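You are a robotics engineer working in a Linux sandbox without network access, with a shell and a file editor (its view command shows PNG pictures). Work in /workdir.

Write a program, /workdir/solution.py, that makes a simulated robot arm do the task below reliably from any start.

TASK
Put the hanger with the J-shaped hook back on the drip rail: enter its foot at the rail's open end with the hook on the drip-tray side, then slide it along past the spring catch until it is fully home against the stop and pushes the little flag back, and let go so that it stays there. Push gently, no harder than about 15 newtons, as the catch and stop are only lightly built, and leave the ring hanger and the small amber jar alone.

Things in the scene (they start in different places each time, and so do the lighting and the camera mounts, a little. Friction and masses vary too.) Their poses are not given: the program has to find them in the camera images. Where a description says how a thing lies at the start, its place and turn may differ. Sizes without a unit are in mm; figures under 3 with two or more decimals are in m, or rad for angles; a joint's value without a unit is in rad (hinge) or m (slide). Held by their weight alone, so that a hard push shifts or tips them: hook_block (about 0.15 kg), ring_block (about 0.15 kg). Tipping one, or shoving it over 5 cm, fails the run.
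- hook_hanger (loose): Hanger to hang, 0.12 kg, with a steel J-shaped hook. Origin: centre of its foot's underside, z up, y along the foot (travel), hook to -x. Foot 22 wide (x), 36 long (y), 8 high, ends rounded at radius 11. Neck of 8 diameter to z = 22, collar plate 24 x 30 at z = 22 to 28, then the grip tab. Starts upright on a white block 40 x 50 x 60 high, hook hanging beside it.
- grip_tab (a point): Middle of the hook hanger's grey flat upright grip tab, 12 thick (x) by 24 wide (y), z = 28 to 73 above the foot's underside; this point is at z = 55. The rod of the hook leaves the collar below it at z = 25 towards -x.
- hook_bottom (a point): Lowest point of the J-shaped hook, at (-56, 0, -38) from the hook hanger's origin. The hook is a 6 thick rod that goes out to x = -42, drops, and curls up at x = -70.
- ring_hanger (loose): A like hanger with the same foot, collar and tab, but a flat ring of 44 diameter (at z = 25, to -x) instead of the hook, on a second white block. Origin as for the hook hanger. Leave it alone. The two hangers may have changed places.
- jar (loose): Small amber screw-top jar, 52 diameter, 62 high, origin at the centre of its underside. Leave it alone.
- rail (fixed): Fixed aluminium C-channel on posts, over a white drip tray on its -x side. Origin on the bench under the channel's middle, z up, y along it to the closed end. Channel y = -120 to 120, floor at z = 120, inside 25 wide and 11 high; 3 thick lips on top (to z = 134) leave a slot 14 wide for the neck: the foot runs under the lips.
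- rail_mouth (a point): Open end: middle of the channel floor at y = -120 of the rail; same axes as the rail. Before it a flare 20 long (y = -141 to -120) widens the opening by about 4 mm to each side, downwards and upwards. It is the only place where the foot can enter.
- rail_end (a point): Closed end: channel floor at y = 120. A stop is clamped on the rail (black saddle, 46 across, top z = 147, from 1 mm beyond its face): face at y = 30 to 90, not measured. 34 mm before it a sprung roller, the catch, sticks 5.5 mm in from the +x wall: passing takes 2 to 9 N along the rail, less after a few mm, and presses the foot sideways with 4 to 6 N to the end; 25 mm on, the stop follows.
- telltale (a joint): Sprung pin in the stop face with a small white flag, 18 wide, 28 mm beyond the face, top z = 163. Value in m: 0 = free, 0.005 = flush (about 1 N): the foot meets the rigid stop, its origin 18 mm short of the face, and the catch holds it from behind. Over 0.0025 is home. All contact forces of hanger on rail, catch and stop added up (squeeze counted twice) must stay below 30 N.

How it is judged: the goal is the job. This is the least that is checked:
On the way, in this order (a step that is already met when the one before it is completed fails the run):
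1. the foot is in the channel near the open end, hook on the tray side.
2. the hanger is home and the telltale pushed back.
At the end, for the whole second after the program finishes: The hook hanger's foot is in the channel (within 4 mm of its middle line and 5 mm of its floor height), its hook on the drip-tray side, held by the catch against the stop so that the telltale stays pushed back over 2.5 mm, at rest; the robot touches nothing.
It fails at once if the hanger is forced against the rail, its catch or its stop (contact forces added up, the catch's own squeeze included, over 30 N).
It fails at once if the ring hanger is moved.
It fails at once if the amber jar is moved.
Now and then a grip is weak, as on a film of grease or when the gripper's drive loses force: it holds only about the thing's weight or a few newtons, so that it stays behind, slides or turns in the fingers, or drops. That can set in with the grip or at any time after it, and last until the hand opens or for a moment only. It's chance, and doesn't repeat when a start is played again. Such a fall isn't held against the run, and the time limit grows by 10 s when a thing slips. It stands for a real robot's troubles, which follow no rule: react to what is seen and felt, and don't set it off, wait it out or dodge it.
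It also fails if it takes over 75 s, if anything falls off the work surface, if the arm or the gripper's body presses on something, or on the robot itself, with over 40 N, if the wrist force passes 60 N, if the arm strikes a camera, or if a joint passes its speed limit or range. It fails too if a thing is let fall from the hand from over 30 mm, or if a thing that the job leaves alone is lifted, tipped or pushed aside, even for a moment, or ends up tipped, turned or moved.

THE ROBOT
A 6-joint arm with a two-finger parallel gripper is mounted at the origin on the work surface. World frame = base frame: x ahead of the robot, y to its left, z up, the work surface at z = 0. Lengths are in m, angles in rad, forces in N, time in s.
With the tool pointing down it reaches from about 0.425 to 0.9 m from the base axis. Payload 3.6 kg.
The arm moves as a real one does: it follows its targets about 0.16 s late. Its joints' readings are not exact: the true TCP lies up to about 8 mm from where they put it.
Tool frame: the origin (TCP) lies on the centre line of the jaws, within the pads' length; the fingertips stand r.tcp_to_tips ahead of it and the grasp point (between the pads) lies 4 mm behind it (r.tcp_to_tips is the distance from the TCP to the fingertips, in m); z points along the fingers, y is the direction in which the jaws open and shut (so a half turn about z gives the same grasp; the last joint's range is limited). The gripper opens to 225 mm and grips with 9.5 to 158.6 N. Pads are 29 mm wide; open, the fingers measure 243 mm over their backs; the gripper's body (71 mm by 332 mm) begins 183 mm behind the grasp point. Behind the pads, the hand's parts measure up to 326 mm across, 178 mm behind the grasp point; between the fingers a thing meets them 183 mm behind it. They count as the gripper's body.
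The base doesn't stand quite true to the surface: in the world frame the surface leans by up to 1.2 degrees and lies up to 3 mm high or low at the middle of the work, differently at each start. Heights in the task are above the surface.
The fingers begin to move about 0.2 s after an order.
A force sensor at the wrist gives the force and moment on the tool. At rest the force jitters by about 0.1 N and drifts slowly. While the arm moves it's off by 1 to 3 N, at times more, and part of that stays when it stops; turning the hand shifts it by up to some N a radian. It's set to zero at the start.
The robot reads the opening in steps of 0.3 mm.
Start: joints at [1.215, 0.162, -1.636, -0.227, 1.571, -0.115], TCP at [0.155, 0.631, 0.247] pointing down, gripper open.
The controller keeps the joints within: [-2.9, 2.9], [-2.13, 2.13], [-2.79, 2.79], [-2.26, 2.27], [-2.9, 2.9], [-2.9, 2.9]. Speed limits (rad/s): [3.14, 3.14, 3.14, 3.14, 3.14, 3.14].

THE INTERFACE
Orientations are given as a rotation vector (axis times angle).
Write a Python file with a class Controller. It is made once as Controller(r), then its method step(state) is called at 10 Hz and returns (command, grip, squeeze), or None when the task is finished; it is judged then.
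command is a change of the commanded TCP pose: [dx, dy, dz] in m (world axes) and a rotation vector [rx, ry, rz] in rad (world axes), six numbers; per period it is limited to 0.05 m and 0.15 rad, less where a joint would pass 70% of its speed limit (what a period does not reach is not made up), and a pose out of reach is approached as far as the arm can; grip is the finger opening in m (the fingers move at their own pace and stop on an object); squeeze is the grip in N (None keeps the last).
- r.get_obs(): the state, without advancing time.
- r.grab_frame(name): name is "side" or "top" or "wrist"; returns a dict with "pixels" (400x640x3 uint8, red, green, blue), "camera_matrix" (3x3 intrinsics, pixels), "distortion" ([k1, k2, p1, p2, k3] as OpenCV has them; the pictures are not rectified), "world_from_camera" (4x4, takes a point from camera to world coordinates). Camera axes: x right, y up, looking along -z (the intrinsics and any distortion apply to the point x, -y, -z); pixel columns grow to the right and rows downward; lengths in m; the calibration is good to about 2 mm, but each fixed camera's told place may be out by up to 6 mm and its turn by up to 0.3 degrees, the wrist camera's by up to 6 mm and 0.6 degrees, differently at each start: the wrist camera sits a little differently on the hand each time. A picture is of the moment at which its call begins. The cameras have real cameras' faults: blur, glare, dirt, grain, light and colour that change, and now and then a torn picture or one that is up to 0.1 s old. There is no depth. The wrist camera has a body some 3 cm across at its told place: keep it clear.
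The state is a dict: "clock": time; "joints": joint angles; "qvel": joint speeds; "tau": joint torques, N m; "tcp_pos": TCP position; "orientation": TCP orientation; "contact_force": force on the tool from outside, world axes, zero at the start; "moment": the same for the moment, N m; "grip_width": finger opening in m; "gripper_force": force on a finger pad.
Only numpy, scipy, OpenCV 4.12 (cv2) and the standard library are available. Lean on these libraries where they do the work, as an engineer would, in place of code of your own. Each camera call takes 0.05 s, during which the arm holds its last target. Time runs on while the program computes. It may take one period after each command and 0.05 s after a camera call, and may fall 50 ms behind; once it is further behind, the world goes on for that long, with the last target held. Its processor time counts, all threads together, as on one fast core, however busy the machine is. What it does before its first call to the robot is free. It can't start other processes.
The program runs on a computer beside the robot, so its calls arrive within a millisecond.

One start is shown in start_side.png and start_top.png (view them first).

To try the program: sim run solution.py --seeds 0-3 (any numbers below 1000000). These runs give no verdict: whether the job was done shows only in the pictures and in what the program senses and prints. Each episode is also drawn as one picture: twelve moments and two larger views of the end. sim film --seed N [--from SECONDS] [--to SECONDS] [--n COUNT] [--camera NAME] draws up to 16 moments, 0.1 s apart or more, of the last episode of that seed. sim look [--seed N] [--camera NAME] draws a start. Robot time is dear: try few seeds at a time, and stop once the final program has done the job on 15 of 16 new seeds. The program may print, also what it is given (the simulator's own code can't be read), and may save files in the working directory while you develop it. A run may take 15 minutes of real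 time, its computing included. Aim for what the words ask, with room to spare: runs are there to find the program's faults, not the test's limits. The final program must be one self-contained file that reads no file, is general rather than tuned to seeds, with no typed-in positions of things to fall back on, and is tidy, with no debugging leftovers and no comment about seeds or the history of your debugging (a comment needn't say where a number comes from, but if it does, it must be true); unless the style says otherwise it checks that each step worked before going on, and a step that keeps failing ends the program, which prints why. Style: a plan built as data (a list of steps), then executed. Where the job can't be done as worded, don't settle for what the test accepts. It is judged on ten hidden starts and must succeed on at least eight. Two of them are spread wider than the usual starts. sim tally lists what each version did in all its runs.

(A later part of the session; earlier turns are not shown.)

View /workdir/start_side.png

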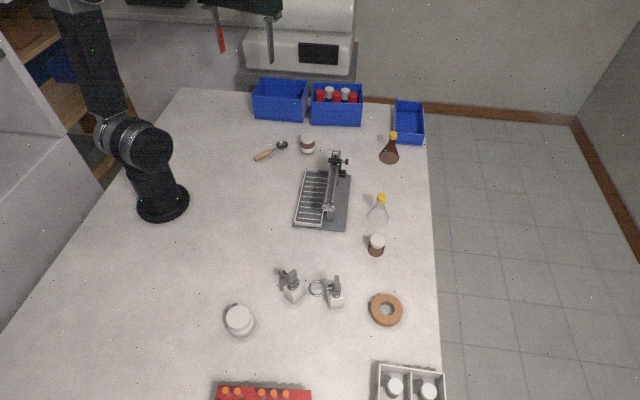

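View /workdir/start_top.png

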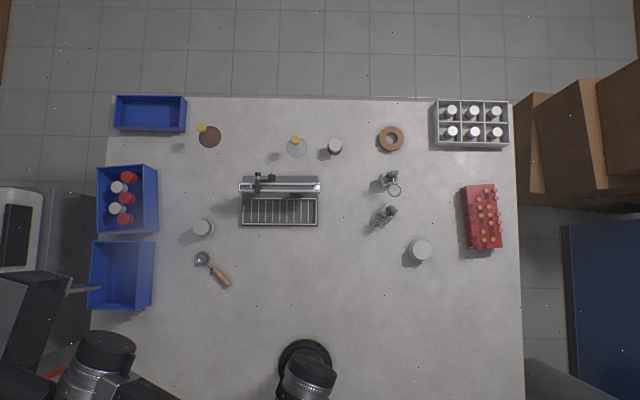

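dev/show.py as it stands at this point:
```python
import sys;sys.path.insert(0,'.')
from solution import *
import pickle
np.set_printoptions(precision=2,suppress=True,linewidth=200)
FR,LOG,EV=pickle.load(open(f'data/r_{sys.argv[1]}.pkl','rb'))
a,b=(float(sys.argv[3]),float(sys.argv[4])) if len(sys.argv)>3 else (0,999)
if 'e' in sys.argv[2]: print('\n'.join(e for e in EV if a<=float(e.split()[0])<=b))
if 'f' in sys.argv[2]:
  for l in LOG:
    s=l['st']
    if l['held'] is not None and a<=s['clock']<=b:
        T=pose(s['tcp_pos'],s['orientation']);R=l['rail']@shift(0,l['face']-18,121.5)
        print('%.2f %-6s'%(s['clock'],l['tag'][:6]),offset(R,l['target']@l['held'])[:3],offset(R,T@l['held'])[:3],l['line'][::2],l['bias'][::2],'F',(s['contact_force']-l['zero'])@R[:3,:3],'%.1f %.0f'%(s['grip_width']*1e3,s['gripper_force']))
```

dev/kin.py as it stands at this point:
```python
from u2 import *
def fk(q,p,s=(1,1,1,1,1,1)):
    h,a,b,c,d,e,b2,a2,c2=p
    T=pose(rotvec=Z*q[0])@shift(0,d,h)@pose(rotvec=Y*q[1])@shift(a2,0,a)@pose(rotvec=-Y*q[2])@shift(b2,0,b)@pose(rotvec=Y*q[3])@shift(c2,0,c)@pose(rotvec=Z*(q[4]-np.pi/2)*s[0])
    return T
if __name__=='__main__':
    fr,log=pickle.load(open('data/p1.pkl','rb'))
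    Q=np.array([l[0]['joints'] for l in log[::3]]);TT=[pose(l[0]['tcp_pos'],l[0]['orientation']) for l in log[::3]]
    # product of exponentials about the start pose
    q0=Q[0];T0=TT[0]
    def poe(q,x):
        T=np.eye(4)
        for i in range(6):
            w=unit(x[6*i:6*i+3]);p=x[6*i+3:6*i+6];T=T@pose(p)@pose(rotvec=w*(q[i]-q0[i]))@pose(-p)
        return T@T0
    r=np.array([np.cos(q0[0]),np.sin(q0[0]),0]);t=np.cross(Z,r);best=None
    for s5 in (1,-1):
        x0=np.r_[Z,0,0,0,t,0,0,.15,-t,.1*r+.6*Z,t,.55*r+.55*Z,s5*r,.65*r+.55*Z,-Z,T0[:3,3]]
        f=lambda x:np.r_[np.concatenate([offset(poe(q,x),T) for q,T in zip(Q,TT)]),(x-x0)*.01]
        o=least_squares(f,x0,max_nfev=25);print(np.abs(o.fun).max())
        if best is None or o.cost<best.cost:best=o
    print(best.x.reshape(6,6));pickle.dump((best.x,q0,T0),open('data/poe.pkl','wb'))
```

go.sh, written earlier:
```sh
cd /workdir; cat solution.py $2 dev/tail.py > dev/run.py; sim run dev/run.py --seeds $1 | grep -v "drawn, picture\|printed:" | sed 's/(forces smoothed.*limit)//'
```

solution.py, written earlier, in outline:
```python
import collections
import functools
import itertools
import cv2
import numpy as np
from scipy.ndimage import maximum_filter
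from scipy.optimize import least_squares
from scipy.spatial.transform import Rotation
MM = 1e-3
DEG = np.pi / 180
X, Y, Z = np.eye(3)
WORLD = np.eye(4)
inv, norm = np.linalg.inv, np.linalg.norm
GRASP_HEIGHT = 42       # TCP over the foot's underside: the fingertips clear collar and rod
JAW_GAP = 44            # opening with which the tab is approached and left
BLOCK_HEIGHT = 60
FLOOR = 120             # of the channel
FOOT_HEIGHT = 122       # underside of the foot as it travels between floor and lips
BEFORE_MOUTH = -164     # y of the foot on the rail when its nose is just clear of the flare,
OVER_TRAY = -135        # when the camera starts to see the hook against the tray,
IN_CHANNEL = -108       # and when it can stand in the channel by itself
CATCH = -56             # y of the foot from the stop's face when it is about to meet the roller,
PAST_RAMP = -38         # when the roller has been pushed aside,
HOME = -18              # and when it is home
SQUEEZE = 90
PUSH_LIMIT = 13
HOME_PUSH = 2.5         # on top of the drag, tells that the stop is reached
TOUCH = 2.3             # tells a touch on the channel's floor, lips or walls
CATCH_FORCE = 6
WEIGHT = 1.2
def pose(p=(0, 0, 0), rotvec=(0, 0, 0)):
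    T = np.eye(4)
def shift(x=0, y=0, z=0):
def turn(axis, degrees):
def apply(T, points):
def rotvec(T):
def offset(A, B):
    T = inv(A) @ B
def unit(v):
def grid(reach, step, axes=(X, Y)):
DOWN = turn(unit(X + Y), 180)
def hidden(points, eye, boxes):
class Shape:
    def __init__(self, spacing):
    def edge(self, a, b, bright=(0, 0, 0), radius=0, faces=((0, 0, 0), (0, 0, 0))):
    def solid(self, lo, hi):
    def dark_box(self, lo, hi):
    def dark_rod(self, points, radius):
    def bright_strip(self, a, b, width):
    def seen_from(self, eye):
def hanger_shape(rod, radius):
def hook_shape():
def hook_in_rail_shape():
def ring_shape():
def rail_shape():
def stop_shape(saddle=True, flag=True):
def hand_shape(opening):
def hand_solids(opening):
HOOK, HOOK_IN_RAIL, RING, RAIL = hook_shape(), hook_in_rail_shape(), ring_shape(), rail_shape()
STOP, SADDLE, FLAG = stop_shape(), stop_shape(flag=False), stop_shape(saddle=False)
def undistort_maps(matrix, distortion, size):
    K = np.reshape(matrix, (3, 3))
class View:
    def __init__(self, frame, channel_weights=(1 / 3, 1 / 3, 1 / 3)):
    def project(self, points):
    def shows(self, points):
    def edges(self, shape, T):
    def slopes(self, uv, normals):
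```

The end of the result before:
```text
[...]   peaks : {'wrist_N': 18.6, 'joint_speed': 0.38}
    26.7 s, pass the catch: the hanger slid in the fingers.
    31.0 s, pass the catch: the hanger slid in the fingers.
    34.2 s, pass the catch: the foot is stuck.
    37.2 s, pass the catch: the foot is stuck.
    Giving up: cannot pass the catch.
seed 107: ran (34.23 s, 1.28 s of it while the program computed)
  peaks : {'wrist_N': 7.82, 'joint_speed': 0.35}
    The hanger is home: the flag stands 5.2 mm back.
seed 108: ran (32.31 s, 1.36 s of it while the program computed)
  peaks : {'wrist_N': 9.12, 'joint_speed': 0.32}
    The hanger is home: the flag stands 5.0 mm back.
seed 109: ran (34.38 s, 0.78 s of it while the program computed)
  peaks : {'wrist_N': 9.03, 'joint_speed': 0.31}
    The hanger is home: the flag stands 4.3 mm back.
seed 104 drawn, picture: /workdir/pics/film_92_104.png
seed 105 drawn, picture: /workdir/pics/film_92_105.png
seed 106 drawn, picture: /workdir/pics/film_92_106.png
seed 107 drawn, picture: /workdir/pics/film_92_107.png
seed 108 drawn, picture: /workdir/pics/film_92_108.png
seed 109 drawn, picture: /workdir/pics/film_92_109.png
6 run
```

```bash
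cd /workdir && sim film --seed 106 --from 24 --to 38.6 --n 16 --camera wrist
```

View /workdir/pics/film_92_106.png

```text
picture: /workdir/pics/part_2_106.png
```

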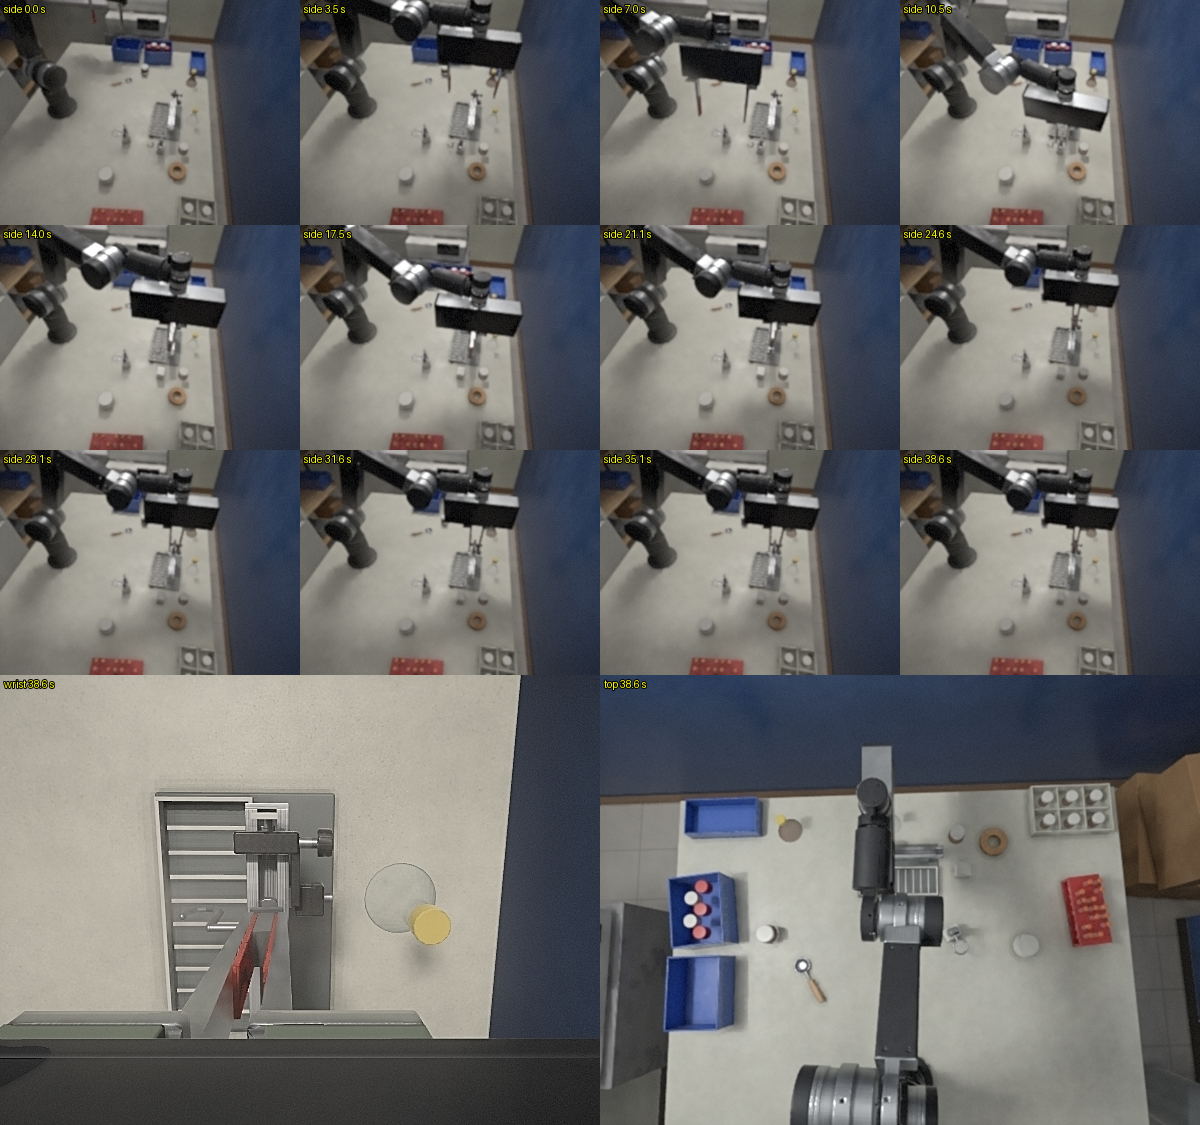

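View /workdir/pics/part_2_106.png

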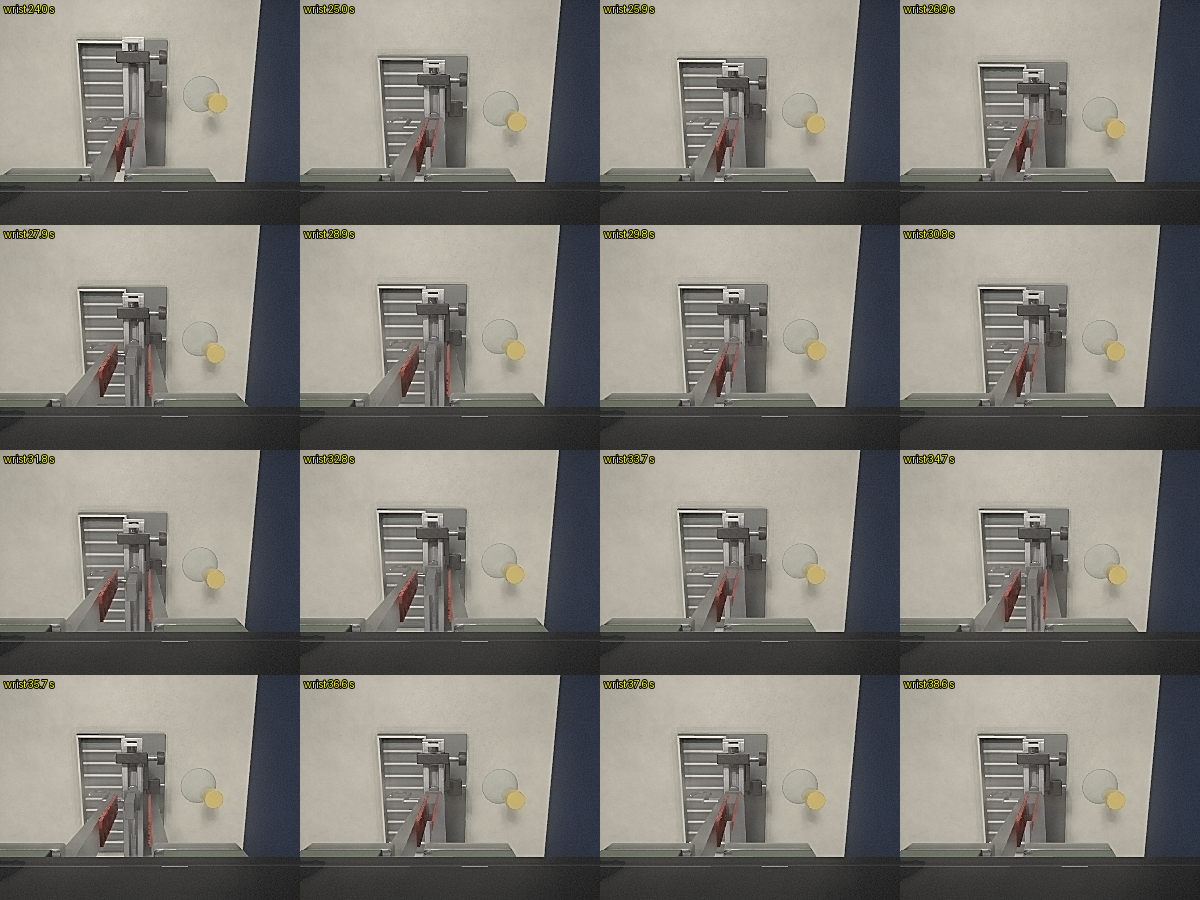

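```bash
cd /workdir && cat > dev/regr.py <<'E'
_pc=Job.pass_catch
def pc(self):
    self.n=getattr(self,'n',0)+1
    if self.n<=2:
        yield from self.slide(self.face+CATCH+6,1.5)
        raise StepFailed('staged')
    yield from _pc(self)
PLAN=[s._replace(action=pc) if s.action is _pc else s for s in PLAN]
E
bash dev/go.sh 106 dev/regr.py | cut -c1-700 | sed 's/array//g'
```

```text
seed 106: ran (46.58 s, 1.33 s of it while the program computed)
  peaks : {'wrist_N': 18.46, 'joint_speed': 0.38}
    26.4 s, pass the catch: staged.
    30.3 s, pass the catch: the foot is stuck.
    The hanger is home: the flag stands 6.0 mm back.
    ID 07173 | max|F| (([-6.  , -5.41, -1.69]), ([ 3.19,  0.52, 14.93]), ([ 0.73,  0.  , -0.8 ])) | survey@0.0 calibr@0.6 measur@3.9 find t@4.2 measur@5.8 grasp @9.3 lift i@11.5 carry @12.3 line u@15.3 enter @16.6 slide @20.7 pass t@25.2 regras@26.4 slide @28.9 pass t@28.9 regras@30.3 slide @32.8 pass t@32.8 push i@40.4 let go@42.7 check @45.0
1 run
```

```bash
cd /workdir && python3 dev/show.py 07173 f 24.5 42.8 | cut -c1-170
```

```text
24.60 slide  [  0.13 -46.8    0.58] [ -0.62 -52.53   0.17] [0. 0.] [0. 0.] F [-0.16 -0.4   0.13] 12.0 29
24.75 slide  [  0.19 -43.01   0.6 ] [ -0.85 -47.61   0.1 ] [0. 0.] [0. 0.] F [-0.41  0.07  0.23] 12.0 29
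24.90 slide  [  0.25 -40.63   0.62] [ -1.04 -43.63   0.07] [0. 0.] [0. 0.] F [ 0.14  0.17 -0.41] 12.0 29
25.05 slide  [  0.31 -39.41   0.63] [ -0.52 -41.04   0.69] [0. 0.] [0. 0.] F [0.17 0.12 0.02] 12.0 29
25.20 slide  [  0.15 -38.     0.44] [  0.49 -39.66   1.72] [0. 0.] [0. 0.] F [ 0.01 -0.31 -1.69] 12.0 29
25.35 pass t [ -0.15 -37.93   0.13] [  0.63 -38.36   1.92] [0. 0.] [0. 0.] F [-0.18 -0.28 -1.64] 12.0 29
25.50 pass t [ -0.19 -37.85   0.08] [  0.6  -38.01   1.9 ] [0. 0.] [0. 0.] F [-0.01 -0.58 -1.53] 12.0 29
25.65 pass t [ -0.18 -37.78   0.08] [  0.46 -37.89   1.28] [0. 0.] [0. 0.] F [ 0.13 -0.05 -0.05] 12.0 29
25.80 pass t [ -0.14 -37.01   0.27] [  0.32 -37.76   0.74] [0. 0.] [0. 0.] F [-0.01 -0.09 -0.08] 12.0 29
25.95 pass t [ -0.1  -35.51   0.43] [  0.23 -37.07   0.55] [0. 0.] [0. 0.] F [ 0.1  -0.16  0.  ] 12.0 29
26.10 pass t [ -0.07 -34.01   0.49] [  0.12 -35.7    0.43] [0. 0.] [0. 0.] F [-0.03 -0.02  0.06] 12.0 29
26.25 pass t [ -0.04 -32.51   0.52] [ -0.02 -34.62   0.29] [0. 0.] [0. 0.] F [-0.75 -1.04  0.07] 12.0 29
26.40 pass t [  0.01 -32.     0.56] [ -0.15 -33.23   0.14] [ 0.  -0.8] [0. 0.] F [-1.01 -0.47 -0.15] 12.0 29
26.55 regras [  0.01 -32.     0.56] [ -0.06 -32.58   0.39] [ 0.  -0.8] [0. 0.] F [-1.54 -1.36 -0.39] 11.7 90
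26.65 regras [  0.01 -32.     0.56] [ -0.07 -32.54   0.41] [ 0.  -0.8] [0. 0.] F [-1.71 -1.75 -0.49] 11.7 90
26.75 regras [  0.01 -32.     0.56] [  0.21 -32.52   0.69] [ 0.  -0.8] [0. 0.] F [-0.2  -0.25  1.42] 20.0 0
26.85 regras [  0.01 -32.     0.56] [  0.26 -32.49   0.73] [ 0.  -0.8] [0. 0.] F [-0.01 -0.2   1.3 ] 32.9 0
26.95 regras [  0.01 -32.     0.56] [  0.26 -32.49   0.74] [ 0.  -0.8] [0. 0.] F [-0.18  0.14  0.85] 42.3 0
27.05 regras [  0.01 -32.     0.56] [  0.26 -32.49   0.74] [ 0.  -0.8] [0. 0.] F [-0.15 -0.08  0.82] 43.8 0
27.15 regras [  0.01 -32.     0.56] [  0.27 -32.5    0.74] [ 0.  -0.8] [0. 0.] F [-0.15  0.05  0.79] 44.0 0
27.35 regras [  0.   -32.98   0.38] [  0.27 -32.5    0.74] [ 0.  -0.8] [0. 0.] F [-0.25 -0.01  0.78] 44.0 0
27.45 regras [ -0.   -34.81   0.05] [  0.27 -32.48   0.74] [ 0.  -0.8] [0. 0.] F [-0.13  0.14  0.9 ] 44.0 0
27.55 regras [ -0.01 -35.79  -0.13] [  0.28 -32.49   0.76] [ 0.  -0.8] [0. 0.] F [-0.    0.09  0.73] 44.0 0
27.65 regras [ -0.01 -35.79  -0.13] [  0.31 -32.96   0.76] [ 0.  -0.8] [0. 0.] F [-0.07 -0.01  1.02] 44.0 0
27.75 regras [ -0.01 -35.79  -0.13] [  0.38 -33.91   0.76] [ 0.  -0.8] [0. 0.] F [0.18 0.07 0.98] 44.0 0
27.85 regras [ -0.01 -35.79  -0.13] [  0.46 -34.53   0.77] [ 0.  -0.8] [0. 0.] F [0.22 0.12 0.78] 44.0 0
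27.95 regras [ -0.01 -35.79  -0.13] [  0.52 -35.15   0.79] [ 0.  -0.8] [0. 0.] F [ 0.11 -0.03  0.86] 44.0 0
28.05 regras [ -0.01 -35.79  -0.13] [  0.55 -35.53   0.8 ] [ 0.  -0.8] [0. 0.] F [-0.06  0.14  0.85] 44.0 0
28.15 regras [ -0.01 -35.79  -0.13] [  0.56 -35.76   0.79] [ 0.  -0.8] [0. 0.] F [-0.41  0.18  0.92] 44.0 0
28.25 regras [ -0.01 -35.79  -0.13] [  0.45 -35.84   0.3 ] [ 0.  -0.8] [0. 0.] F [-0.02  0.35  0.82] 44.0 0
28.35 regras [ -0.01 -35.79  -0.13] [  0.43 -35.89   0.17] [ 0.  -0.8] [0. 0.] F [ 0.18  0.24 -0.14] 44.0 0
28.45 regras [ -0.01 -35.79  -0.13] [  0.43 -35.89   0.14] [ 0.  -0.8] [0. 0.] F [ 0.19  0.07 -0.06] 44.0 0
28.55 regras [ -0.01 -35.79  -0.13] [  0.42 -35.89   0.14] [ 0.  -0.8] [0. 0.] F [ 0.06 -0.08 -0.35] 35.8 0
28.65 regras [ -0.01 -35.79  -0.13] [  0.43 -35.88   0.14] [ 0.  -0.8] [0. 0.] F [ 0.21  0.03 -0.28] 22.9 0
28.75 regras [ -0.01 -35.79  -0.13] [  0.35 -35.91   0.07] [ 0.  -0.8] [0. 0.] F [ 0.81 -0.79  6.42] 11.7 90
28.85 regras [ -0.01 -35.79  -0.13] [  0.34 -35.92   0.07] [ 0.  -0.8] [0. 0.] F [ 0.35 -0.84  5.56] 11.7 90
28.95 pass t [ -0.13 -34.92   0.35] [  0.34 -34.98  -1.5 ] [ 0.  -0.8] [-0.03  0.28] F [ 0.34 -0.63  6.71] 11.7 90
29.10 pass t [ -0.16 -34.85   0.63] [  0.36 -34.99  -1.5 ] [ 0.  -0.8] [-0.06  0.57] F [ 0.42 -0.91  6.61] 11.7 90
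29.25 pass t [ -0.2  -34.77   0.91] [  0.35 -34.98  -1.5 ] [ 0.  -0.8] [-0.09  0.85] F [ 0.31 -0.61  6.58] 11.7 90
29.40 pass t [ -0.22 -34.7    1.2 ] [  0.35 -34.96  -1.5 ] [ 0.  -0.8] [-0.12  1.14] F [ 0.48 -0.52  6.61] 11.7 90
29.55 pass t [ -0.25 -34.62   1.48] [  0.35 -34.98  -1.5 ] [ 0.  -0.8] [-0.15  1.42] F [ 0.39 -0.75  6.6 ] 11.7 90
29.70 pass t [ -0.28 -34.55   1.77] [  0.37 -34.99  -1.48] [ 0.  -0.8] [-0.18  1.71] F [ 0.32 -0.51  6.64] 11.7 90
29.85 pass t [ -0.33 -34.47   2.04] [  0.37 -34.99  -1.48] [ 0.  -0.8] [-0.22  1.99] F [ 0.34 -0.71  6.85] 11.7 90
30.00 pass t [ -0.36 -34.4    2.32] [  0.3  -34.98  -1.49] [ 0.  -0.8] [-0.25  2.27] F [ 2.04 -0.82 10.25] 11.7 90
30.15 pass t [ -0.36 -34.32   2.6 ] [  0.3  -34.97  -1.51] [ 0.  -0.8] [-0.27  2.55] F [ 2.04 -0.6  10.54] 11.7 90
30.30 pass t [ -0.37 -34.25   2.9 ] [  0.23 -34.94  -1.51] [ 0.  -0.8] [-0.28  2.83] F [ 3.19 -0.49 14.93] 11.7 90
30.45 regras [ -0.37 -34.25   2.9 ] [  0.17 -34.95  -1.51] [ 0.  -0.8] [-0.28  2.83] F [ 3.71 -0.43 18.85] 11.7 90
30.55 regras [ -0.37 -34.25   2.9 ] [  0.17 -34.96  -1.51] [ 0.  -0.8] [-0.28  2.83] F [ 3.98 -0.39 18.96] 11.7 90
30.65 regras [ -0.37 -34.25   2.9 ] [ -1.64 -34.88  -2.66] [ 0.  -0.8] [-0.28  2.83] F [-0.26 -0.71  1.33] 20.0 0
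30.75 regras [ -0.37 -34.25   2.9 ] [ -2.6  -34.83  -3.2 ] [ 0.  -0.8] [-0.28  2.83] F [ 0.1  -0.48  1.56] 32.9 0
30.85 regras [ -0.37 -34.25   2.9 ] [ -3.2  -34.81  -3.16] [ 0.  -0.8] [-0.28  2.83] F [ 0.2  -0.07  1.1 ] 42.3 0
30.95 regras [ -0.37 -34.25   2.9 ] [ -2.36 -34.81  -1.23] [ 0.  -0.8] [-0.28  2.83] F [0.18 0.08 1.23] 43.8 0
31.05 regras [ -0.37 -34.25   2.9 ] [ -1.34 -34.84   0.68] [ 0.  -0.8] [-0.28  2.83] F [-0.05  0.2   1.33] 44.0 0
31.25 regras [ -0.27 -34.6    1.7 ] [ -0.62 -34.87   2.22] [ 0.  -0.8] [-0.28  2.83] F [0.15 0.05 1.67] 44.0 0
31.35 regras [ -0.1  -35.25  -0.51] [ -0.65 -34.87   2.2 ] [ 0.  -0.8] [-0.28  2.83] F [0.32 0.09 1.  ] 44.0 0
31.45 regras [  0.   -35.61  -1.7 ] [ -0.62 -34.87   2.21] [ 0.  -0.8] [-0.28  2.83] F [-0.84 -0.1  -0.02] 44.0 0
31.55 regras [  0.   -35.61  -1.7 ] [  1.59 -34.96   3.49] [ 0.  -0.8] [-0.28  2.83] F [ 0.45 -0.08  1.54] 44.0 0
31.65 regras [  0.   -35.61  -1.7 ] [  2.9  -35.02   4.22] [ 0.  -0.8] [-0.28  2.83] F [-0.13 -0.22  2.55] 44.0 0
31.75 regras [  0.   -35.61  -1.7 ] [  2.2  -35.     3.19] [ 0.  -0.8] [-0.28  2.83] F [0.26 0.39 2.05] 44.0 0
31.85 regras [  0.   -35.61  -1.7 ] [  1.22 -34.98   1.3 ] [ 0.  -0.8] [-0.28  2.83] F [0.16 0.41 0.9 ] 44.0 0
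31.95 regras [  0.   -35.61  -1.7 ] [  0.61 -34.95  -0.08] [ 0.  -0.8] [-0.28  2.83] F [0.23 0.03 1.31] 44.0 0
32.05 regras [  0.   -35.61  -1.7 ] [  0.3  -35.1   -0.89] [ 0.  -0.8] [-0.28  2.83] F [-0.04 -0.12  1.36] 44.0 0
32.15 regras [  0.   -35.61  -1.7 ] [  0.16 -35.46  -1.32] [ 0.  -0.8] [-0.28  2.83] F [ 0.31 -0.12  1.14] 44.0 0
32.25 regras [  0.   -35.61  -1.7 ] [  0.08 -35.63  -1.53] [ 0.  -0.8] [-0.28  2.83] F [-0.01 -0.25  0.03] 44.0 0
32.35 regras [  0.   -35.61  -1.7 ] [  0.05 -35.69  -1.64] [ 0.  -0.8] [-0.28  2.83] F [ 0.01 -0.12 -0.07] 44.0 0
32.45 regras [  0.   -35.61  -1.7 ] [  0.01 -35.72  -1.71] [ 0.  -0.8] [-0.28  2.83] F [-0.03 -0.31 -0.37] 35.8 0
32.55 regras [  0.   -35.61  -1.7 ] [ -0.01 -35.72  -1.74] [ 0.  -0.8] [-0.28  2.83] F [-0.16 -0.04 -0.29] 22.9 0
32.65 regras [  0.   -35.61  -1.7 ] [ -0.02 -35.72  -1.74] [ 0.  -0.8] [-0.28  2.83] F [-1.16  0.14  0.22] 11.7 90
32.75 regras [  0.   -35.61  -1.7 ] [ -0.   -35.72  -1.73] [ 0.  -0.8] [-0.28  2.83] F [-0.05 -0.01  0.2 ] 11.7 90
32.85 pass t [  0.   -35.5    0.06] [ -0.   -35.73  -1.51] [ 0.  -0.8] [0. 0.] F [-0.23  0.02  1.28] 11.7 90
33.00 pass t [  0.   -35.28   0.06] [ -0.01 -35.75  -1.52] [ 0.  -0.8] [0. 0.] F [-0.02 -0.02  1.31] 11.7 90
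33.15 pass t [  0.   -35.07   0.07] [ -0.01 -35.74  -1.5 ] [ 0.  -0.8] [0. 0.] F [-0.05 -0.21  1.3 ] 11.7 90
33.30 pass t [  0.   -34.84   0.06] [ -0.12 -35.74  -1.53] [ 0.  -0.8] [0. 0.] F [ 1.37 -0.1   7.06] 11.7 90
33.45 pass t [  0.04 -34.76   0.36] [ -0.16 -35.74  -1.55] [ 0.  -0.8] [0.   0.29] F [1.71 0.01 9.17] 11.7 90
33.60 pass t [  0.05 -34.69   0.67] [ -0.17 -35.74  -1.55] [ 0.  -0.8] [0.   0.59] F [ 2.34 -0.03 10.  ] 11.7 90
33.75 pass t [  1.2  -34.61   0.97] [ -0.34 -35.73  -1.56] [ 0.73 -0.8 ] [0.2 0.9] F [ 1.79  0.01 10.36] 11.7 90
33.90 pass t [  1.5  -34.54   1.27] [ -0.97 -35.69  -1.52] [ 0.73 -0.8 ] [0.44 1.2 ] F [-0.21 -0.1   0.17] 11.7 90
34.05 pass t [  1.51 -34.46   0.79] [  0.11 -35.73  -0.09] [ 0.73 -0.8 ] [0.27 0.72] F [-0.1   0.31  0.69] 11.7 90
34.20 pass t [  1.08 -33.24   0.07] [  0.43 -35.79   0.29] [ 0.73 -0.8 ] [0.16 0.43] F [-3.16 -1.45 -0.34] 11.7 90
34.35 pass t [  0.92 -32.02  -0.22] [  0.38 -35.3    0.28] [ 0.73 -0.8 ] [0.1  0.26] F [-4.2  -5.23  0.21] 11.7 90
34.50 pass t [  0.96 -30.84  -0.31] [  0.31 -34.05   0.26] [ 0.73 -0.8 ] [0.13 0.16] F [-4.57 -4.74  0.34] 11.7 90
34.65 pass t [  1.04 -29.71  -0.4 ] [  0.22 -32.77   0.24] [ 0.73 -0.8 ] [0.18 0.07] F [-4.63 -4.1   0.15] 11.7 90
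34.80 pass t [  1.14 -28.66  -0.48] [  0.13 -31.54   0.22] [ 0.73 -0.8 ] [ 0.26 -0.02] F [-4.96 -3.89  0.11] 11.7 90
34.95 pass t [  1.27 -27.68  -0.56] [ -0.06 -30.37  -0.24] [ 0.73 -0.8 ] [ 0.36 -0.1 ] F [-4.91 -3.58  0.92] 11.7 90
35.10 pass t [  1.49 -26.71  -0.42] [ -0.25 -29.34  -0.71] [ 0.73 -0.8 ] [ 0.53 -0.1 ] F [-5.14 -3.08  0.78] 11.7 90
35.25 pass t [  1.77 -26.23  -0.23] [ -0.4  -28.32  -1.05] [ 0.73 -0.8 ] [ 0.75 -0.05] F [-4.85 -2.9   0.89] 11.7 90
35.40 pass t [  2.08 -26.16   0.02] [  0.05 -27.71  -0.9 ] [ 0.73 -0.8 ] [1.01 0.1 ] F [-5.31 -2.38 -0.57] 11.7 90
35.55 pass t [  2.07 -25.39   0.09] [  0.64 -27.46  -0.55] [ 0.73 -0.8 ] [1.14 0.2 ] F [-5.72 -2.29 -0.63] 11.7 90
35.70 pass t [  1.9  -23.89  -0.02] [  0.92 -26.84  -0.28] [ 0.73 -0.8 ] [1.14 0.2 ] F [-5.68 -2.41  0.35] 11.7 90
35.85 pass t [  1.81 -22.39  -0.1 ] [  0.82 -25.47  -0.28] [ 0.73 -0.8 ] [1.14 0.2 ] F [-5.71 -2.16  0.36] 11.7 90
36.00 pass t [  1.84 -20.89  -0.1 ] [  0.71 -23.93  -0.28] [ 0.73 -0.8 ] [1.14 0.2 ] F [-5.8  -1.58  0.24] 11.7 90
36.15 pass t [  1.88 -20.    -0.1 ] [  0.59 -22.4   -0.31] [ 0.73 -0.8 ] [1.14 0.2 ] F [-5.71 -1.25  0.34] 11.7 90
36.30 pass t [  1.91 -19.4   -0.09] [  0.48 -21.38  -0.34] [ 0.73 -0.8 ] [1.14 0.2 ] F [-5.63 -1.57  0.26] 11.7 90
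36.45 pass t [  1.94 -18.8   -0.08] [  0.44 -20.71  -0.33] [ 0.73 -0.8 ] [1.14 0.2 ] F [-5.73 -1.54  0.33] 11.7 90
36.60 pass t [  1.97 -18.2   -0.09] [  0.84 -20.12  -0.29] [ 0.73 -0.8 ] [1.15 0.2 ] F [-5.72 -1.53  0.18] 11.7 90
36.75 pass t [  1.85 -17.6   -0.1 ] [  0.89 -19.53  -0.32] [ 0.73 -0.8 ] [1.15 0.2 ] F [-5.7  -1.73  0.36] 11.7 90
36.90 pass t [  1.83 -17.    -0.09] [  0.84 -18.93  -0.33] [ 0.73 -0.8 ] [1.15 0.2 ] F [-5.84 -1.58  0.33] 11.7 90
37.05 pass t [  1.85 -16.4   -0.09] [  0.79 -18.34  -0.34] [ 0.73 -0.8 ] [1.15 0.2 ] F [-5.71 -1.59  0.29] 11.7 90
37.20 pass t [  1.86 -15.8   -0.08] [  0.73 -17.72  -0.35] [ 0.73 -0.8 ] [1.15 0.2 ] F [-5.79 -1.63  0.29] 11.7 90
37.35 pass t [  1.88 -15.2   -0.08] [  0.67 -17.12  -0.36] [ 0.73 -0.8 ] [1.15 0.2 ] F [-5.69 -1.52  0.38] 11.7 90
37.50 pass t [  1.9  -14.6   -0.08] [  0.62 -16.51  -0.35] [ 0.73 -0.8 ] [1.15 0.2 ] F [-5.86 -1.75  0.28] 11.7 90
37.65 pass t [  1.91 -14.    -0.08] [  0.56 -15.91  -0.37] [ 0.73 -0.8 ] [1.15 0.2 ] F [-5.72 -1.73  0.38] 11.7 90
37.80 pass t [  1.93 -13.4   -0.08] [  0.97 -15.31  -0.22] [ 0.73 -0.8 ] [1.15 0.2 ] F [-6.   -1.71  0.24] 11.7 90
37.95 pass t [  1.81 -12.8   -0.12] [  1.03 -14.72  -0.23] [ 0.73 -0.8 ] [1.15 0.2 ] F [-5.88 -1.51  0.24] 11.7 90
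38.10 pass t [  1.78 -12.2   -0.12] [  0.97 -14.1   -0.23] [ 0.73 -0.8 ] [1.14 0.2 ] F [-5.79 -1.66  0.3 ] 11.7 90
38.25 pass t [  1.79 -11.6   -0.12] [  0.91 -13.53  -0.24] [ 0.73 -0.8 ] [1.14 0.2 ] F [-5.77 -1.55  0.36] 11.7 90
38.40 pass t [  1.81 -11.    -0.11] [  0.86 -12.9   -0.25] [ 0.73 -0.8 ] [1.14 0.2 ] F [-5.85 -1.71  0.44] 11.7 90
38.55 pass t [  1.83 -10.4   -0.11] [  0.79 -12.31  -0.27] [ 0.73 -0.8 ] [1.14 0.2 ] F [-5.91 -1.48 -0.01] 11.7 90
38.70 pass t [ 1.85 -9.8  -0.1 ] [  0.74 -11.7   -0.26] [ 0.73 -0.8 ] [1.14 0.2 ] F [-5.81 -1.58  0.29] 11.7 90
38.85 pass t [ 1.86 -9.2  -0.11] [  0.67 -11.1   -0.29] [ 0.73 -0.8 ] [1.14 0.2 ] F [-5.78 -1.37  0.26] 11.7 90
39.00 pass t [ 1.89 -8.6  -0.1 ] [  1.05 -10.5   -0.17] [ 0.73 -0.8 ] [1.14 0.2 ] F [-5.74 -1.66  0.17] 11.7 90
39.15 pass t [ 1.75 -8.   -0.13] [ 1.12 -9.87 -0.18] [ 0.73 -0.8 ] [1.12 0.2 ] F [-5.9  -1.35  0.28] 11.7 90
39.30 pass t [ 1.69 -7.4  -0.13] [ 1.05 -9.24 -0.19] [ 0.73 -0.8 ] [1.08 0.2 ] F [-5.87 -1.32  0.03] 11.7 90
39.45 pass t [ 1.69 -6.8  -0.13] [ 0.99 -8.64 -0.21] [ 0.73 -0.8 ] [1.05 0.2 ] F [-5.74 -1.28  0.2 ] 11.7 90
39.60 pass t [ 1.7  -6.2  -0.12] [ 0.91 -7.99 -0.23] [ 0.73 -0.8 ] [1.05 0.2 ] F [-5.79 -1.2   0.06] 11.7 90
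39.75 pass t [ 1.73 -5.6  -0.12] [ 0.86 -7.39 -0.22] [ 0.73 -0.8 ] [1.05 0.2 ] F [-5.7  -0.95  0.59] 11.7 90
39.90 pass t [ 1.74 -5.   -0.12] [ 0.8  -6.74 -0.23] [ 0.73 -0.8 ] [1.05 0.2 ] F [-5.71 -0.52  0.19] 11.7 90
40.05 pass t [ 1.76 -4.4  -0.12] [ 0.73 -6.13 -0.23] [ 0.73 -0.8 ] [1.05 0.2 ] F [-5.56 -1.37  0.14] 11.7 90
40.20 pass t [ 1.78 -3.8  -0.12] [ 1.1  -5.57 -0.1 ] [ 0.73 -0.8 ] [1.05 0.2 ] F [-5.84 -1.28  0.3 ] 11.7 90
40.35 pass t [ 1.64 -3.5  -0.16] [ 1.16 -5.01 -0.12] [ 0.73 -0.8 ] [1.02 0.2 ] F [-5.68 -0.79  0.49] 11.7 90
40.50 push i [ 1.64 -3.5  -0.16] [ 1.12 -4.66 -0.12] [ 0.73 -0.8 ] [1.02 0.2 ] F [-5.41 -0.85  0.48] 11.7 90
40.60 push i [ 1.59 -3.25 -0.15] [ 1.12 -4.55 -0.12] [ 0.73 -0.8 ] [0.97 0.2 ] F [-5.04 -0.82  0.27] 11.7 90
40.75 push i [ 1.55 -3.   -0.15] [ 1.1  -4.35 -0.11] [ 0.73 -0.8 ] [0.93 0.2 ] F [-5.2  -0.83  0.27] 11.7 90
40.90 push i [ 1.52 -2.75 -0.15] [ 1.07 -4.1  -0.12] [ 0.73 -0.8 ] [0.9 0.2] F [-5.17 -0.99  0.46] 11.7 90
41.05 push i [ 1.5  -2.5  -0.15] [ 1.03 -3.83 -0.13] [ 0.73 -0.8 ] [0.87 0.2 ] F [-5.34 -0.81  0.51] 11.7 90
41.20 push i [ 1.49 -2.25 -0.15] [ 1.01 -3.59 -0.13] [ 0.73 -0.8 ] [0.85 0.2 ] F [-5.44 -0.35  0.28] 11.7 90
41.35 push i [ 1.49 -2.   -0.15] [ 0.98 -3.32 -0.14] [ 0.73 -0.8 ] [0.84 0.2 ] F [-5.02 -0.56  0.33] 11.7 90
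41.50 push i [ 1.5  -1.75 -0.14] [ 0.95 -3.06 -0.13] [ 0.73 -0.8 ] [0.84 0.2 ] F [-4.99 -0.42  0.19] 11.7 90
41.65 push i [ 1.51 -1.5  -0.15] [ 0.95 -2.81 -0.13] [ 0.73 -0.8 ] [0.84 0.2 ] F [-4.96 -0.24  0.14] 11.7 90
41.80 push i [ 1.51 -1.25 -0.15] [ 0.88 -2.39 -0.14] [ 0.73 -0.8 ] [0.84 0.2 ] F [-4.93 -0.3   0.2 ] 11.7 90
41.95 push i [ 1.53 -1.   -0.14] [ 1.21 -1.76 -0.09] [ 0.73 -0.8 ] [0.84 0.2 ] F [-5.32 -0.19  0.57] 11.7 90
42.10 push i [ 1.36 -0.76 -0.16] [ 1.26 -1.42 -0.12] [ 0.73 -0.8 ] [0.77 0.2 ] F [-5.27 -0.16  0.41] 11.7 90
42.25 push i [ 1.26 -0.52 -0.15] [ 1.23 -1.19 -0.13] [ 0.73 -0.8 ] [0.69 0.2 ] F [-4.65 -0.85  0.41] 11.7 90
42.40 push i [ 1.2  -0.28 -0.15] [ 1.21 -1.08 -0.12] [ 0.73 -0.8 ] [0.62 0.2 ] F [-4.9  -2.89  0.91] 11.7 90
42.55 push i [ 1.13 -0.04 -0.15] [ 1.21 -1.06 -0.12] [ 0.73 -0.8 ] [0.55 0.2 ] F [-5.   -4.33  1.  ] 11.7 90
42.70 push i [ 1.13 -0.04 -0.15] [ 1.2  -1.01 -0.12] [ 0.73 -0.8 ] [0.55 0.2 ] F [-4.84 -5.41  1.11] 11.7 90
42.80 let go [ 1.13 -0.04 -0.15] [ 1.2  -1.01 -0.12] [ 0.73 -0.8 ] [0.55 0.2 ] F [-4.86 -5.5   1.09] 11.7 90
```

```bash
cd /workdir && cat > dev/kin.py <<'E'
import sys;sys.path.insert(0,'.')
from solution import *
import pickle,glob
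np.set_printoptions(precision=3,suppress=True,linewidth=200)
S=[]
for n in ('07173','81978','43403','33681'):
    S+=[l['st'] for l in pickle.load(open(f'data/r_{n}.pkl','rb'))[1]][::6]
Q=np.array([s['joints'] for s in S]);Ts=[pose(s['tcp_pos'],s['orientation']) for s in S]
q0=Q[0]
def twists(x): return [(unit(x[6*i:6*i+3]),x[6*i+3:6*i+6]) for i in range(6)]
def fk(x,q):
    T=np.eye(4)
    for (w,p),d in zip(twists(x),q-q0): T=T@pose(p)@pose(rotvec=w*d)@pose(-p)
    return T@Ts[0]
b=q0[0];n=np.array([-np.sin(b),np.cos(b),0]);r=np.array([np.cos(b),np.sin(b),0]);P=Ts[0][:3,3]
best=None
for s2,s3,s4 in itertools.product((1,-1),repeat=3):
  x0=np.r_[Z,0,0,0, s2*n,.2*Z, s3*n,.6*Z+.1*r, s4*n,.5*r+.6*Z, r,P+.4*Z, -Z,P]
  f=lambda x:np.r_[np.concatenate([offset(T,fk(x,q)) for T,q in zip(Ts[::6],Q[::6])]),.01*(x-x0)]
  R=least_squares(f,x0,max_nfev=25)
  if best is None or R.cost<best.cost: best=R
  if R.cost<.01:break
x=best.x;print(best.cost,np.abs([offset(T,fk(x,q)) for T,q in zip(Ts,Q)]).max(0))
B=np.c_[r,n,Z]
for w,p in twists(x): print(w@B,(p-w*(w@(p-P)))@B)
print('tcp',P@B)
pickle.dump((x,q0,Ts[0]),open('data/kin.pkl','wb'))
LOG=pickle.load(open('data/r_07173.pkl','rb'))[1]
def J(q,R):
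    T=fk(x,q);return np.array([(fk(x,q+1e-5*e)[:3,3]-T[:3,3])@R[:3,:3]/1e-5 for e in np.eye(6)]).T
ref=None
for l in LOG:
    s=l['st']
    if 27<s['clock']<35.5:
        q=np.array(s['joints'])
        if ref is None: ref=q;j=J(q,l['rail']);print(q,s['tcp_pos']);print(j)
        qt=least_squares(lambda qq:offset(l['target'],fk(x,qq))-offset(pose(s['tcp_pos'],s['orientation']),fk(x,q))*0,q).x
        qa=least_squares(lambda qq:offset(pose(s['tcp_pos'],s['orientation']),fk(x,qq)),q).x
        print('%.2f'%s['clock'],'mrad',np.round((q-ref)[:5]*1e3,1),'err',np.round((qt-qa)[:5]*1e3,1),'tau',np.round(s['tau'][:5],1),np.round((s['contact_force']-l['zero'])@l['rail'][:3,:3],1))
E
python3 dev/kin.py
```

```text
1.4111336897645106e-06 [0. 0. 0. 0. 0. 0.]
[ 0. -0.  1.] [0.    0.    0.246]
[-0.  1.  0.] [0.    0.075 0.28 ]
[ 0. -1. -0.] [0.069 0.075 0.704]
[0. 1. 0.] [0.405 0.075 0.626]
[ 1.    -0.    -0.001] [0.646 0.075 0.626]
[-0.001 -0.    -1.   ] [0.645 0.075 0.246]
tcp [0.645 0.075 0.246]
[-0.056  0.339 -1.671 -0.449  1.582 -1.614] [0.702 0.04  0.161]
[[-0.049 -0.125  0.529 -0.379  0.016 -0.   ]
 [ 0.702 -0.004 -0.016  0.013  0.379 -0.   ]
 [-0.008 -0.698  0.552 -0.241 -0.001  0.   ]]
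27.05 mrad [0. 0. 0. 0. 0.] err [ 0.3 -0.1 -0.5  0.   0.6] tau [ 14.5 -34.   55.7  -5.   -0. ] [-0.1 -0.1  0.8]
27.15 mrad [ 0.  0.  0. -0. -0.] err [ 0.3 -0.1 -0.5  0.   0.6] tau [ 14.9 -34.1  55.7  -5.    0.2] [-0.1  0.1  0.8]
27.35 mrad [ 0.  0.  0. -0. -0.] err [-1.2 -0.1 -0.9 -0.4  0.9] tau [ 12.6 -34.1  55.4  -4.9   0.5] [-0.2 -0.   0.8]
27.45 mrad [ 0.  0.  0. -0.  0.] err [-4.1  0.1 -1.6 -1.1  1.3] tau [  2.5 -33.2  53.3  -5.4   0.9] [-0.1  0.1  0.9]
27.55 mrad [ 0. -0.  0. -0. -0.] err [-5.7  0.2 -2.  -1.5  1.6] tau [-11.7 -32.2  50.2  -6.4   1.4] [-0.   0.1  0.7]
27.65 mrad [-0.7 -0.   0.  -0.   0. ] err [-5.   0.2 -2.  -1.5  1.6] tau [-14.  -31.1  47.   -7.6   1.8] [-0.1 -0.   1. ]
27.75 mrad [-2.2  0.   0.   0.   0.4] err [-3.4  0.2 -2.  -1.5  1.2] tau [-13.5 -30.3  44.6  -8.5   1.8] [0.2 0.1 1. ]
27.85 mrad [-3.6  0.   0.   0.   1.1] err [-2.1  0.2 -2.  -1.5  0.4] tau [-13.6 -29.6  42.1  -9.4   1.8] [0.2 0.1 0.8]
27.95 mrad [-4.6  0.   0.   0.   1.3] err [-1.1  0.2 -2.  -1.5  0.2] tau [-13.6 -28.6  39.6 -10.2   1.8] [ 0.1 -0.   0.9]
28.05 mrad [-5.2 -0.   0.  -0.   1.5] err [-0.4  0.2 -2.  -1.5  0.1] tau [-13.4 -28.   37.  -11.    1.8] [-0.1  0.1  0.9]
28.15 mrad [-5.6 -0.   0.   0.   1.6] err [-0.1  0.2 -2.  -1.5  0. ] tau [-13.5 -28.8  34.5 -11.9   1.7] [-0.4  0.2  0.9]
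28.25 mrad [-5.8  0.7  0.   0.   1.6] err [ 0.1 -0.5 -2.  -1.5 -0.1] tau [-13.5 -33.2  31.9 -12.7   1.7] [-0.   0.4  0.8]
28.35 mrad [-5.8  0.9  0.   0.   1.7] err [ 0.2 -0.7 -2.  -1.5 -0.1] tau [-13.6 -32.8  29.4 -13.6   1.7] [ 0.2  0.2 -0.1]
28.45 mrad [-5.9  0.9  0.  -0.   1.7] err [ 0.2 -0.7 -2.  -1.5 -0.1] tau [-13.7 -32.8  26.9 -14.3   1.8] [ 0.2  0.1 -0.1]
28.55 mrad [-5.9  0.9 -0.  -0.   1.7] err [ 0.2 -0.7 -2.  -1.5 -0.1] tau [-13.5 -32.8  24.2 -15.3   1.8] [ 0.1 -0.1 -0.3]
28.65 mrad [-5.9  0.9  0.  -0.   1.7] err [ 0.2 -0.7 -2.  -1.5 -0.1] tau [-13.6 -32.7  21.6 -16.2   1.7] [ 0.2  0.  -0.3]
28.75 mrad [-5.9  0.9 -0.2 -0.   1.7] err [ 0.2 -0.7 -1.9 -1.4 -0.1] tau [-13.6 -32.7  21.7 -16.9   1.8] [ 0.8 -0.8  6.4]
28.85 mrad [-5.9  0.9 -0.2 -0.   1.7] err [ 0.2 -0.7 -1.8 -1.4 -0.1] tau [-13.6 -32.8  18.2 -17.5   1.9] [ 0.3 -0.8  5.6]
28.95 mrad [-5.9  0.9 -0.2 -0.   1.7] err [ 0.1 -3.   1.3  4.  -0.1] tau [-13.9 -38.1  21.1 -15.7   1.7] [ 0.3 -0.6  6.7]
29.10 mrad [-5.9  0.9 -0.2 -0.1  1.7] err [ 0.2 -3.4  1.7  4.8 -0.1] tau [-14.1 -48.6  28.3  -9.7   1.7] [ 0.4 -0.9  6.6]
29.25 mrad [-5.9  0.9 -0.2 -0.   1.7] err [ 0.3 -3.7  2.1  5.5 -0.1] tau [-13.5 -51.1  30.2  -7.6   1.7] [ 0.3 -0.6  6.6]
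29.40 mrad [-5.9  0.9 -0.2 -0.1  1.7] err [ 0.4 -4.1  2.5  6.3 -0.1] tau [-13.1 -53.3  31.6  -6.4   1.8] [ 0.5 -0.5  6.6]
29.55 mrad [-5.9  0.9 -0.2 -0.1  1.7] err [ 0.5 -4.4  2.9  7.1 -0.1] tau [-12.7 -55.3  33.   -5.1   1.7] [ 0.4 -0.7  6.6]
29.70 mrad [-5.9  0.9 -0.2 -0.1  1.7] err [ 0.6 -4.7  3.3  7.9 -0.1] tau [-12.3 -57.7  34.4  -3.8   1.8] [ 0.3 -0.5  6.6]
29.85 mrad [-5.9  0.9 -0.2 -0.1  1.7] err [ 0.7 -5.1  3.7  8.6 -0.1] tau [-11.7 -59.8  35.7  -2.7   1.7] [ 0.3 -0.7  6.9]
30.00 mrad [-5.9  0.9 -0.1  0.2  1.7] err [ 0.8 -5.4  4.   9.1 -0.1] tau [-11.4 -62.1  36.9  -2.    1.8] [ 2.  -0.8 10.3]
30.15 mrad [-5.9  0.9 -0.1  0.2  1.7] err [ 0.9 -5.7  4.6  9.9 -0.1] tau [-11.  -64.1  38.3  -0.8   1.7] [ 2.  -0.6 10.5]
30.30 mrad [-5.8  0.8 -0.1  0.4  1.7] err [ 0.9 -6.   5.  10.4 -0.1] tau [-10.4 -65.9  40.1   0.    1.8] [ 3.2 -0.5 14.9]
30.45 mrad [-5.9  0.8 -0.   0.6  1.7] err [ 1.  -5.9  5.  10.2 -0.1] tau [-10.2 -67.2  41.2   0.5   1.8] [ 3.7 -0.4 18.9]
30.55 mrad [-5.9  0.8 -0.   0.6  1.7] err [ 1.  -5.9  5.  10.2 -0.1] tau [-10.2 -67.1  41.3   0.8   1.7] [ 4.  -0.4 19. ]
30.65 mrad [-5.9  0.9 -0.2  4.6  1.7] err [ 1.  -6.1  5.1  6.2 -0.1] tau [ -9.6 -73.5  44.2  -5.    1.7] [-0.3 -0.7  1.3]
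30.75 mrad [-5.9  0.9 -0.2  6.9  1.7] err [ 1.  -6.1  5.2  4.  -0.1] tau [ -8.2 -88.7  51.2  -4.8   1.6] [ 0.1 -0.5  1.6]
30.85 mrad [-5.9  0.3 -0.2  8.5  1.7] err [ 1.  -5.4  5.1  2.3 -0.1] tau [ -6.7 -91.4  58.3  -4.9   1.6] [ 0.2 -0.1  1.1]
30.95 mrad [-5.9 -1.5  1.4  9.4  1.7] err [ 1.  -3.6  3.6  1.4 -0.1] tau [ -5.2 -90.1  55.6  -4.6   1.6] [0.2 0.1 1.2]
31.05 mrad [-5.9 -3.1  3.   9.9  1.7] err [ 1.  -2.   1.9  0.9 -0.1] tau [ -3.8 -89.6  55.4  -4.4   1.7] [-0.1  0.2  1.3]
31.25 mrad [-5.9 -4.5  4.3 10.5  1.7] err [ 0.5  0.7 -1.2 -2.9 -0.1] tau [ -1.9 -89.   54.9  -5.4   1.7] [0.2 0.  1.7]
31.35 mrad [-5.9 -4.5  4.3 10.5  1.7] err [-0.4  3.3 -4.6 -8.8 -0.1] tau [ -3.5 -78.4  48.3 -10.7   1.7] [0.3 0.1 1. ]
31.45 mrad [-5.9 -4.5  4.2 10.4  1.7] err [ -0.9   4.6  -6.4 -11.9  -0.1] tau [ -6.7 -61.4  36.8 -19.3   1.7] [-0.8 -0.1 -0. ]
31.55 mrad [-5.9 -4.5  4.3  5.2  1.7] err [-0.9  4.6 -6.5 -6.7 -0.1] tau [ -8.8 -47.1  26.4 -17.7   1.8] [ 0.4 -0.1  1.5]
31.65 mrad [-5.9 -4.5  4.1  1.8  1.7] err [-0.9  4.7 -6.3 -3.3 -0.1] tau [-10.2 -35.8  21.1 -17.4   1.7] [-0.1 -0.2  2.6]
31.75 mrad [-5.9 -4.3  2.   0.5  1.7] err [-0.9  4.4 -4.1 -2.  -0.1] tau [-11.9 -30.7  22.  -17.7   1.8] [0.3 0.4 2. ]
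31.85 mrad [-5.9 -2.8  0.2 -0.1  1.7] err [-0.9  2.9 -2.4 -1.4 -0.1] tau [-13.7 -33.   22.9 -18.1   1.8] [0.2 0.4 0.9]
31.95 mrad [-5.9 -1.4 -0.8 -0.6  1.7] err [-0.9  1.6 -1.3 -0.9 -0.1] tau [-15.6 -33.   23.  -18.1   1.8] [0.2 0.  1.3]
32.05 mrad [-6.1 -0.6 -1.4 -0.9  1.7] err [-0.7  0.8 -0.8 -0.6 -0.1] tau [-13.5 -32.9  22.8 -18.    1.7] [-0.  -0.1  1.4]
32.15 mrad [-6.6 -0.2 -1.7 -1.1  1.7] err [-0.1  0.3 -0.5 -0.4 -0.1] tau [-13.5 -32.9  22.7 -18.    1.8] [ 0.3 -0.1  1.1]
32.25 mrad [-6.8  0.1 -1.8 -1.2  1.7] err [ 0.1  0.1 -0.4 -0.3 -0.1] tau [-13.5 -32.8  22.8 -18.    1.7] [-0.  -0.3  0. ]
32.35 mrad [-6.9  0.2 -1.9 -1.3  1.7] err [ 0.2 -0.  -0.3 -0.2 -0.1] tau [-13.6 -32.8  22.7 -18.1   1.8] [ 0.  -0.1 -0.1]
32.45 mrad [-7.   0.2 -2.  -1.3  1.7] err [ 0.2 -0.1 -0.2 -0.2 -0.1] tau [-13.7 -32.7  22.6 -18.    1.7] [-0.  -0.3 -0.4]
32.55 mrad [-7.   0.2 -2.  -1.3  1.7] err [ 0.2 -0.1 -0.2 -0.2 -0.1] tau [-13.6 -32.8  22.6 -18.    1.8] [-0.2 -0.  -0.3]
32.65 mrad [-7.   0.2 -2.  -1.3  1.7] err [ 0.2 -0.1 -0.1 -0.2 -0.1] tau [-13.7 -32.7  22.6 -18.1   1.8] [-1.2  0.1  0.2]
32.75 mrad [-7.   0.2 -2.  -1.3  1.7] err [ 0.2 -0.1 -0.2 -0.2 -0.1] tau [-13.7 -32.6  22.6 -18.1   1.8] [-0.1 -0.   0.2]
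32.85 mrad [-7.   0.3 -2.  -1.3  1.7] err [ 0.4 -1.7  2.5  4.  -0.1] tau [-13.4 -36.3  25.  -16.8   1.8] [-0.2  0.   1.3]
33.00 mrad [-7.   0.3 -2.  -1.3  1.7] err [ 0.7 -1.6  2.5  4.  -0.1] tau [-12.  -45.4  33.3 -10.5   1.8] [-0.  -0.   1.3]
33.15 mrad [-7.   0.2 -2.  -1.3  1.7] err [ 1.  -1.6  2.6  4.  -0.1] tau [ -9.6 -50.6  38.6  -6.2   1.7] [-0.1 -0.2  1.3]
33.30 mrad [-7.   0.2 -1.9 -0.9  1.7] err [ 1.3 -1.5  2.6  3.6 -0.1] tau [ -6.4 -56.   44.2  -3.    1.7] [ 1.4 -0.1  7.1]
33.45 mrad [-7.   0.2 -1.9 -0.8  1.7] err [ 1.4 -1.7  3.2  4.4 -0.1] tau [ -4.8 -57.7  46.1  -2.    1.7] [1.7 0.  9.2]
33.60 mrad [-7.   0.2 -1.9 -0.8  1.7] err [ 1.5 -2.   3.8  5.2 -0.1] tau [ -4.3 -59.2  48.   -1.4   1.8] [ 2.3 -0.  10. ]
33.75 mrad [-7.   0.2 -1.5  0.2  1.7] err [ 1.7  0.1  7.5  6.2 -0.1] tau [ -3.7 -55.5  49.7  -1.8   1.8] [ 1.8  0.  10.4]
33.90 mrad [-7.   0.3  0.4  4.2  1.7] err [ 1.8  0.4  7.1  3.4 -0.1] tau [ -1.5 -46.6  56.6  -4.8   1.8] [-0.2 -0.1  0.2]
34.05 mrad [-7.   0.3  4.   6.5  1.7] err [ 2.   0.9  2.7 -0.3 -0.1] tau [  3.4 -43.5  55.9  -4.8   1.9] [-0.1  0.3  0.7]
34.20 mrad [-7.   0.3  4.9  6.9  1.6] err [ 3.7  0.9 -0.5 -3.  -0.1] tau [ 11.5 -38.9  57.7  -7.    1.8] [-3.2 -1.5 -0.3]
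34.35 mrad [-6.2  0.2  4.8  7.   1.4] err [ 4.6  1.  -1.3 -3.9  0.1] tau [ 16.6 -36.1  53.5 -11.    1.9] [-4.2 -5.2  0.2]
34.50 mrad [-4.4  0.3  4.9  6.9  1.5] err [ 4.6  1.3 -1.1 -4.   0.1] tau [ 16.  -34.8  51.6 -12.4   1.9] [-4.6 -4.7  0.3]
34.65 mrad [-2.6  0.3  4.8  7.   1.5] err [ 4.4  1.7 -0.7 -4.1  0. ] tau [ 15.6 -32.6  52.2 -12.7   1.8] [-4.6 -4.1  0.2]
34.80 mrad [-0.9  0.3  4.8  6.9  1.5] err [ 4.2  2.1 -0.3 -4.2  0. ] tau [ 15.2 -29.8  53.2 -12.8   1.8] [-5.  -3.9  0.1]
34.95 mrad [0.8 0.9 4.8 7.  1.5] err [ 3.9  2.   0.2 -4.2 -0. ] tau [ 14.7 -33.9  54.7 -13.    1.8] [-4.9 -3.6  0.9]
35.10 mrad [2.3 1.6 4.8 7.  1.5] err [ 3.9  1.8  1.3 -3.5 -0.1] tau [ 14.6 -33.9  56.9 -12.9   1.9] [-5.1 -3.1  0.8]
35.25 mrad [3.7 2.  4.8 7.  1.6] err [ 3.1  1.8  2.7 -2.7 -0.1] tau [ 14.  -33.9  60.8 -11.8   1.8] [-4.9 -2.9  0.9]
35.40 mrad [4.6 2.6 5.9 7.  1.6] err [ 2.4  1.6  3.  -1.7 -0.1] tau [ 13.6 -34.9  60.  -10.5   1.8] [-5.3 -2.4 -0.6]
```

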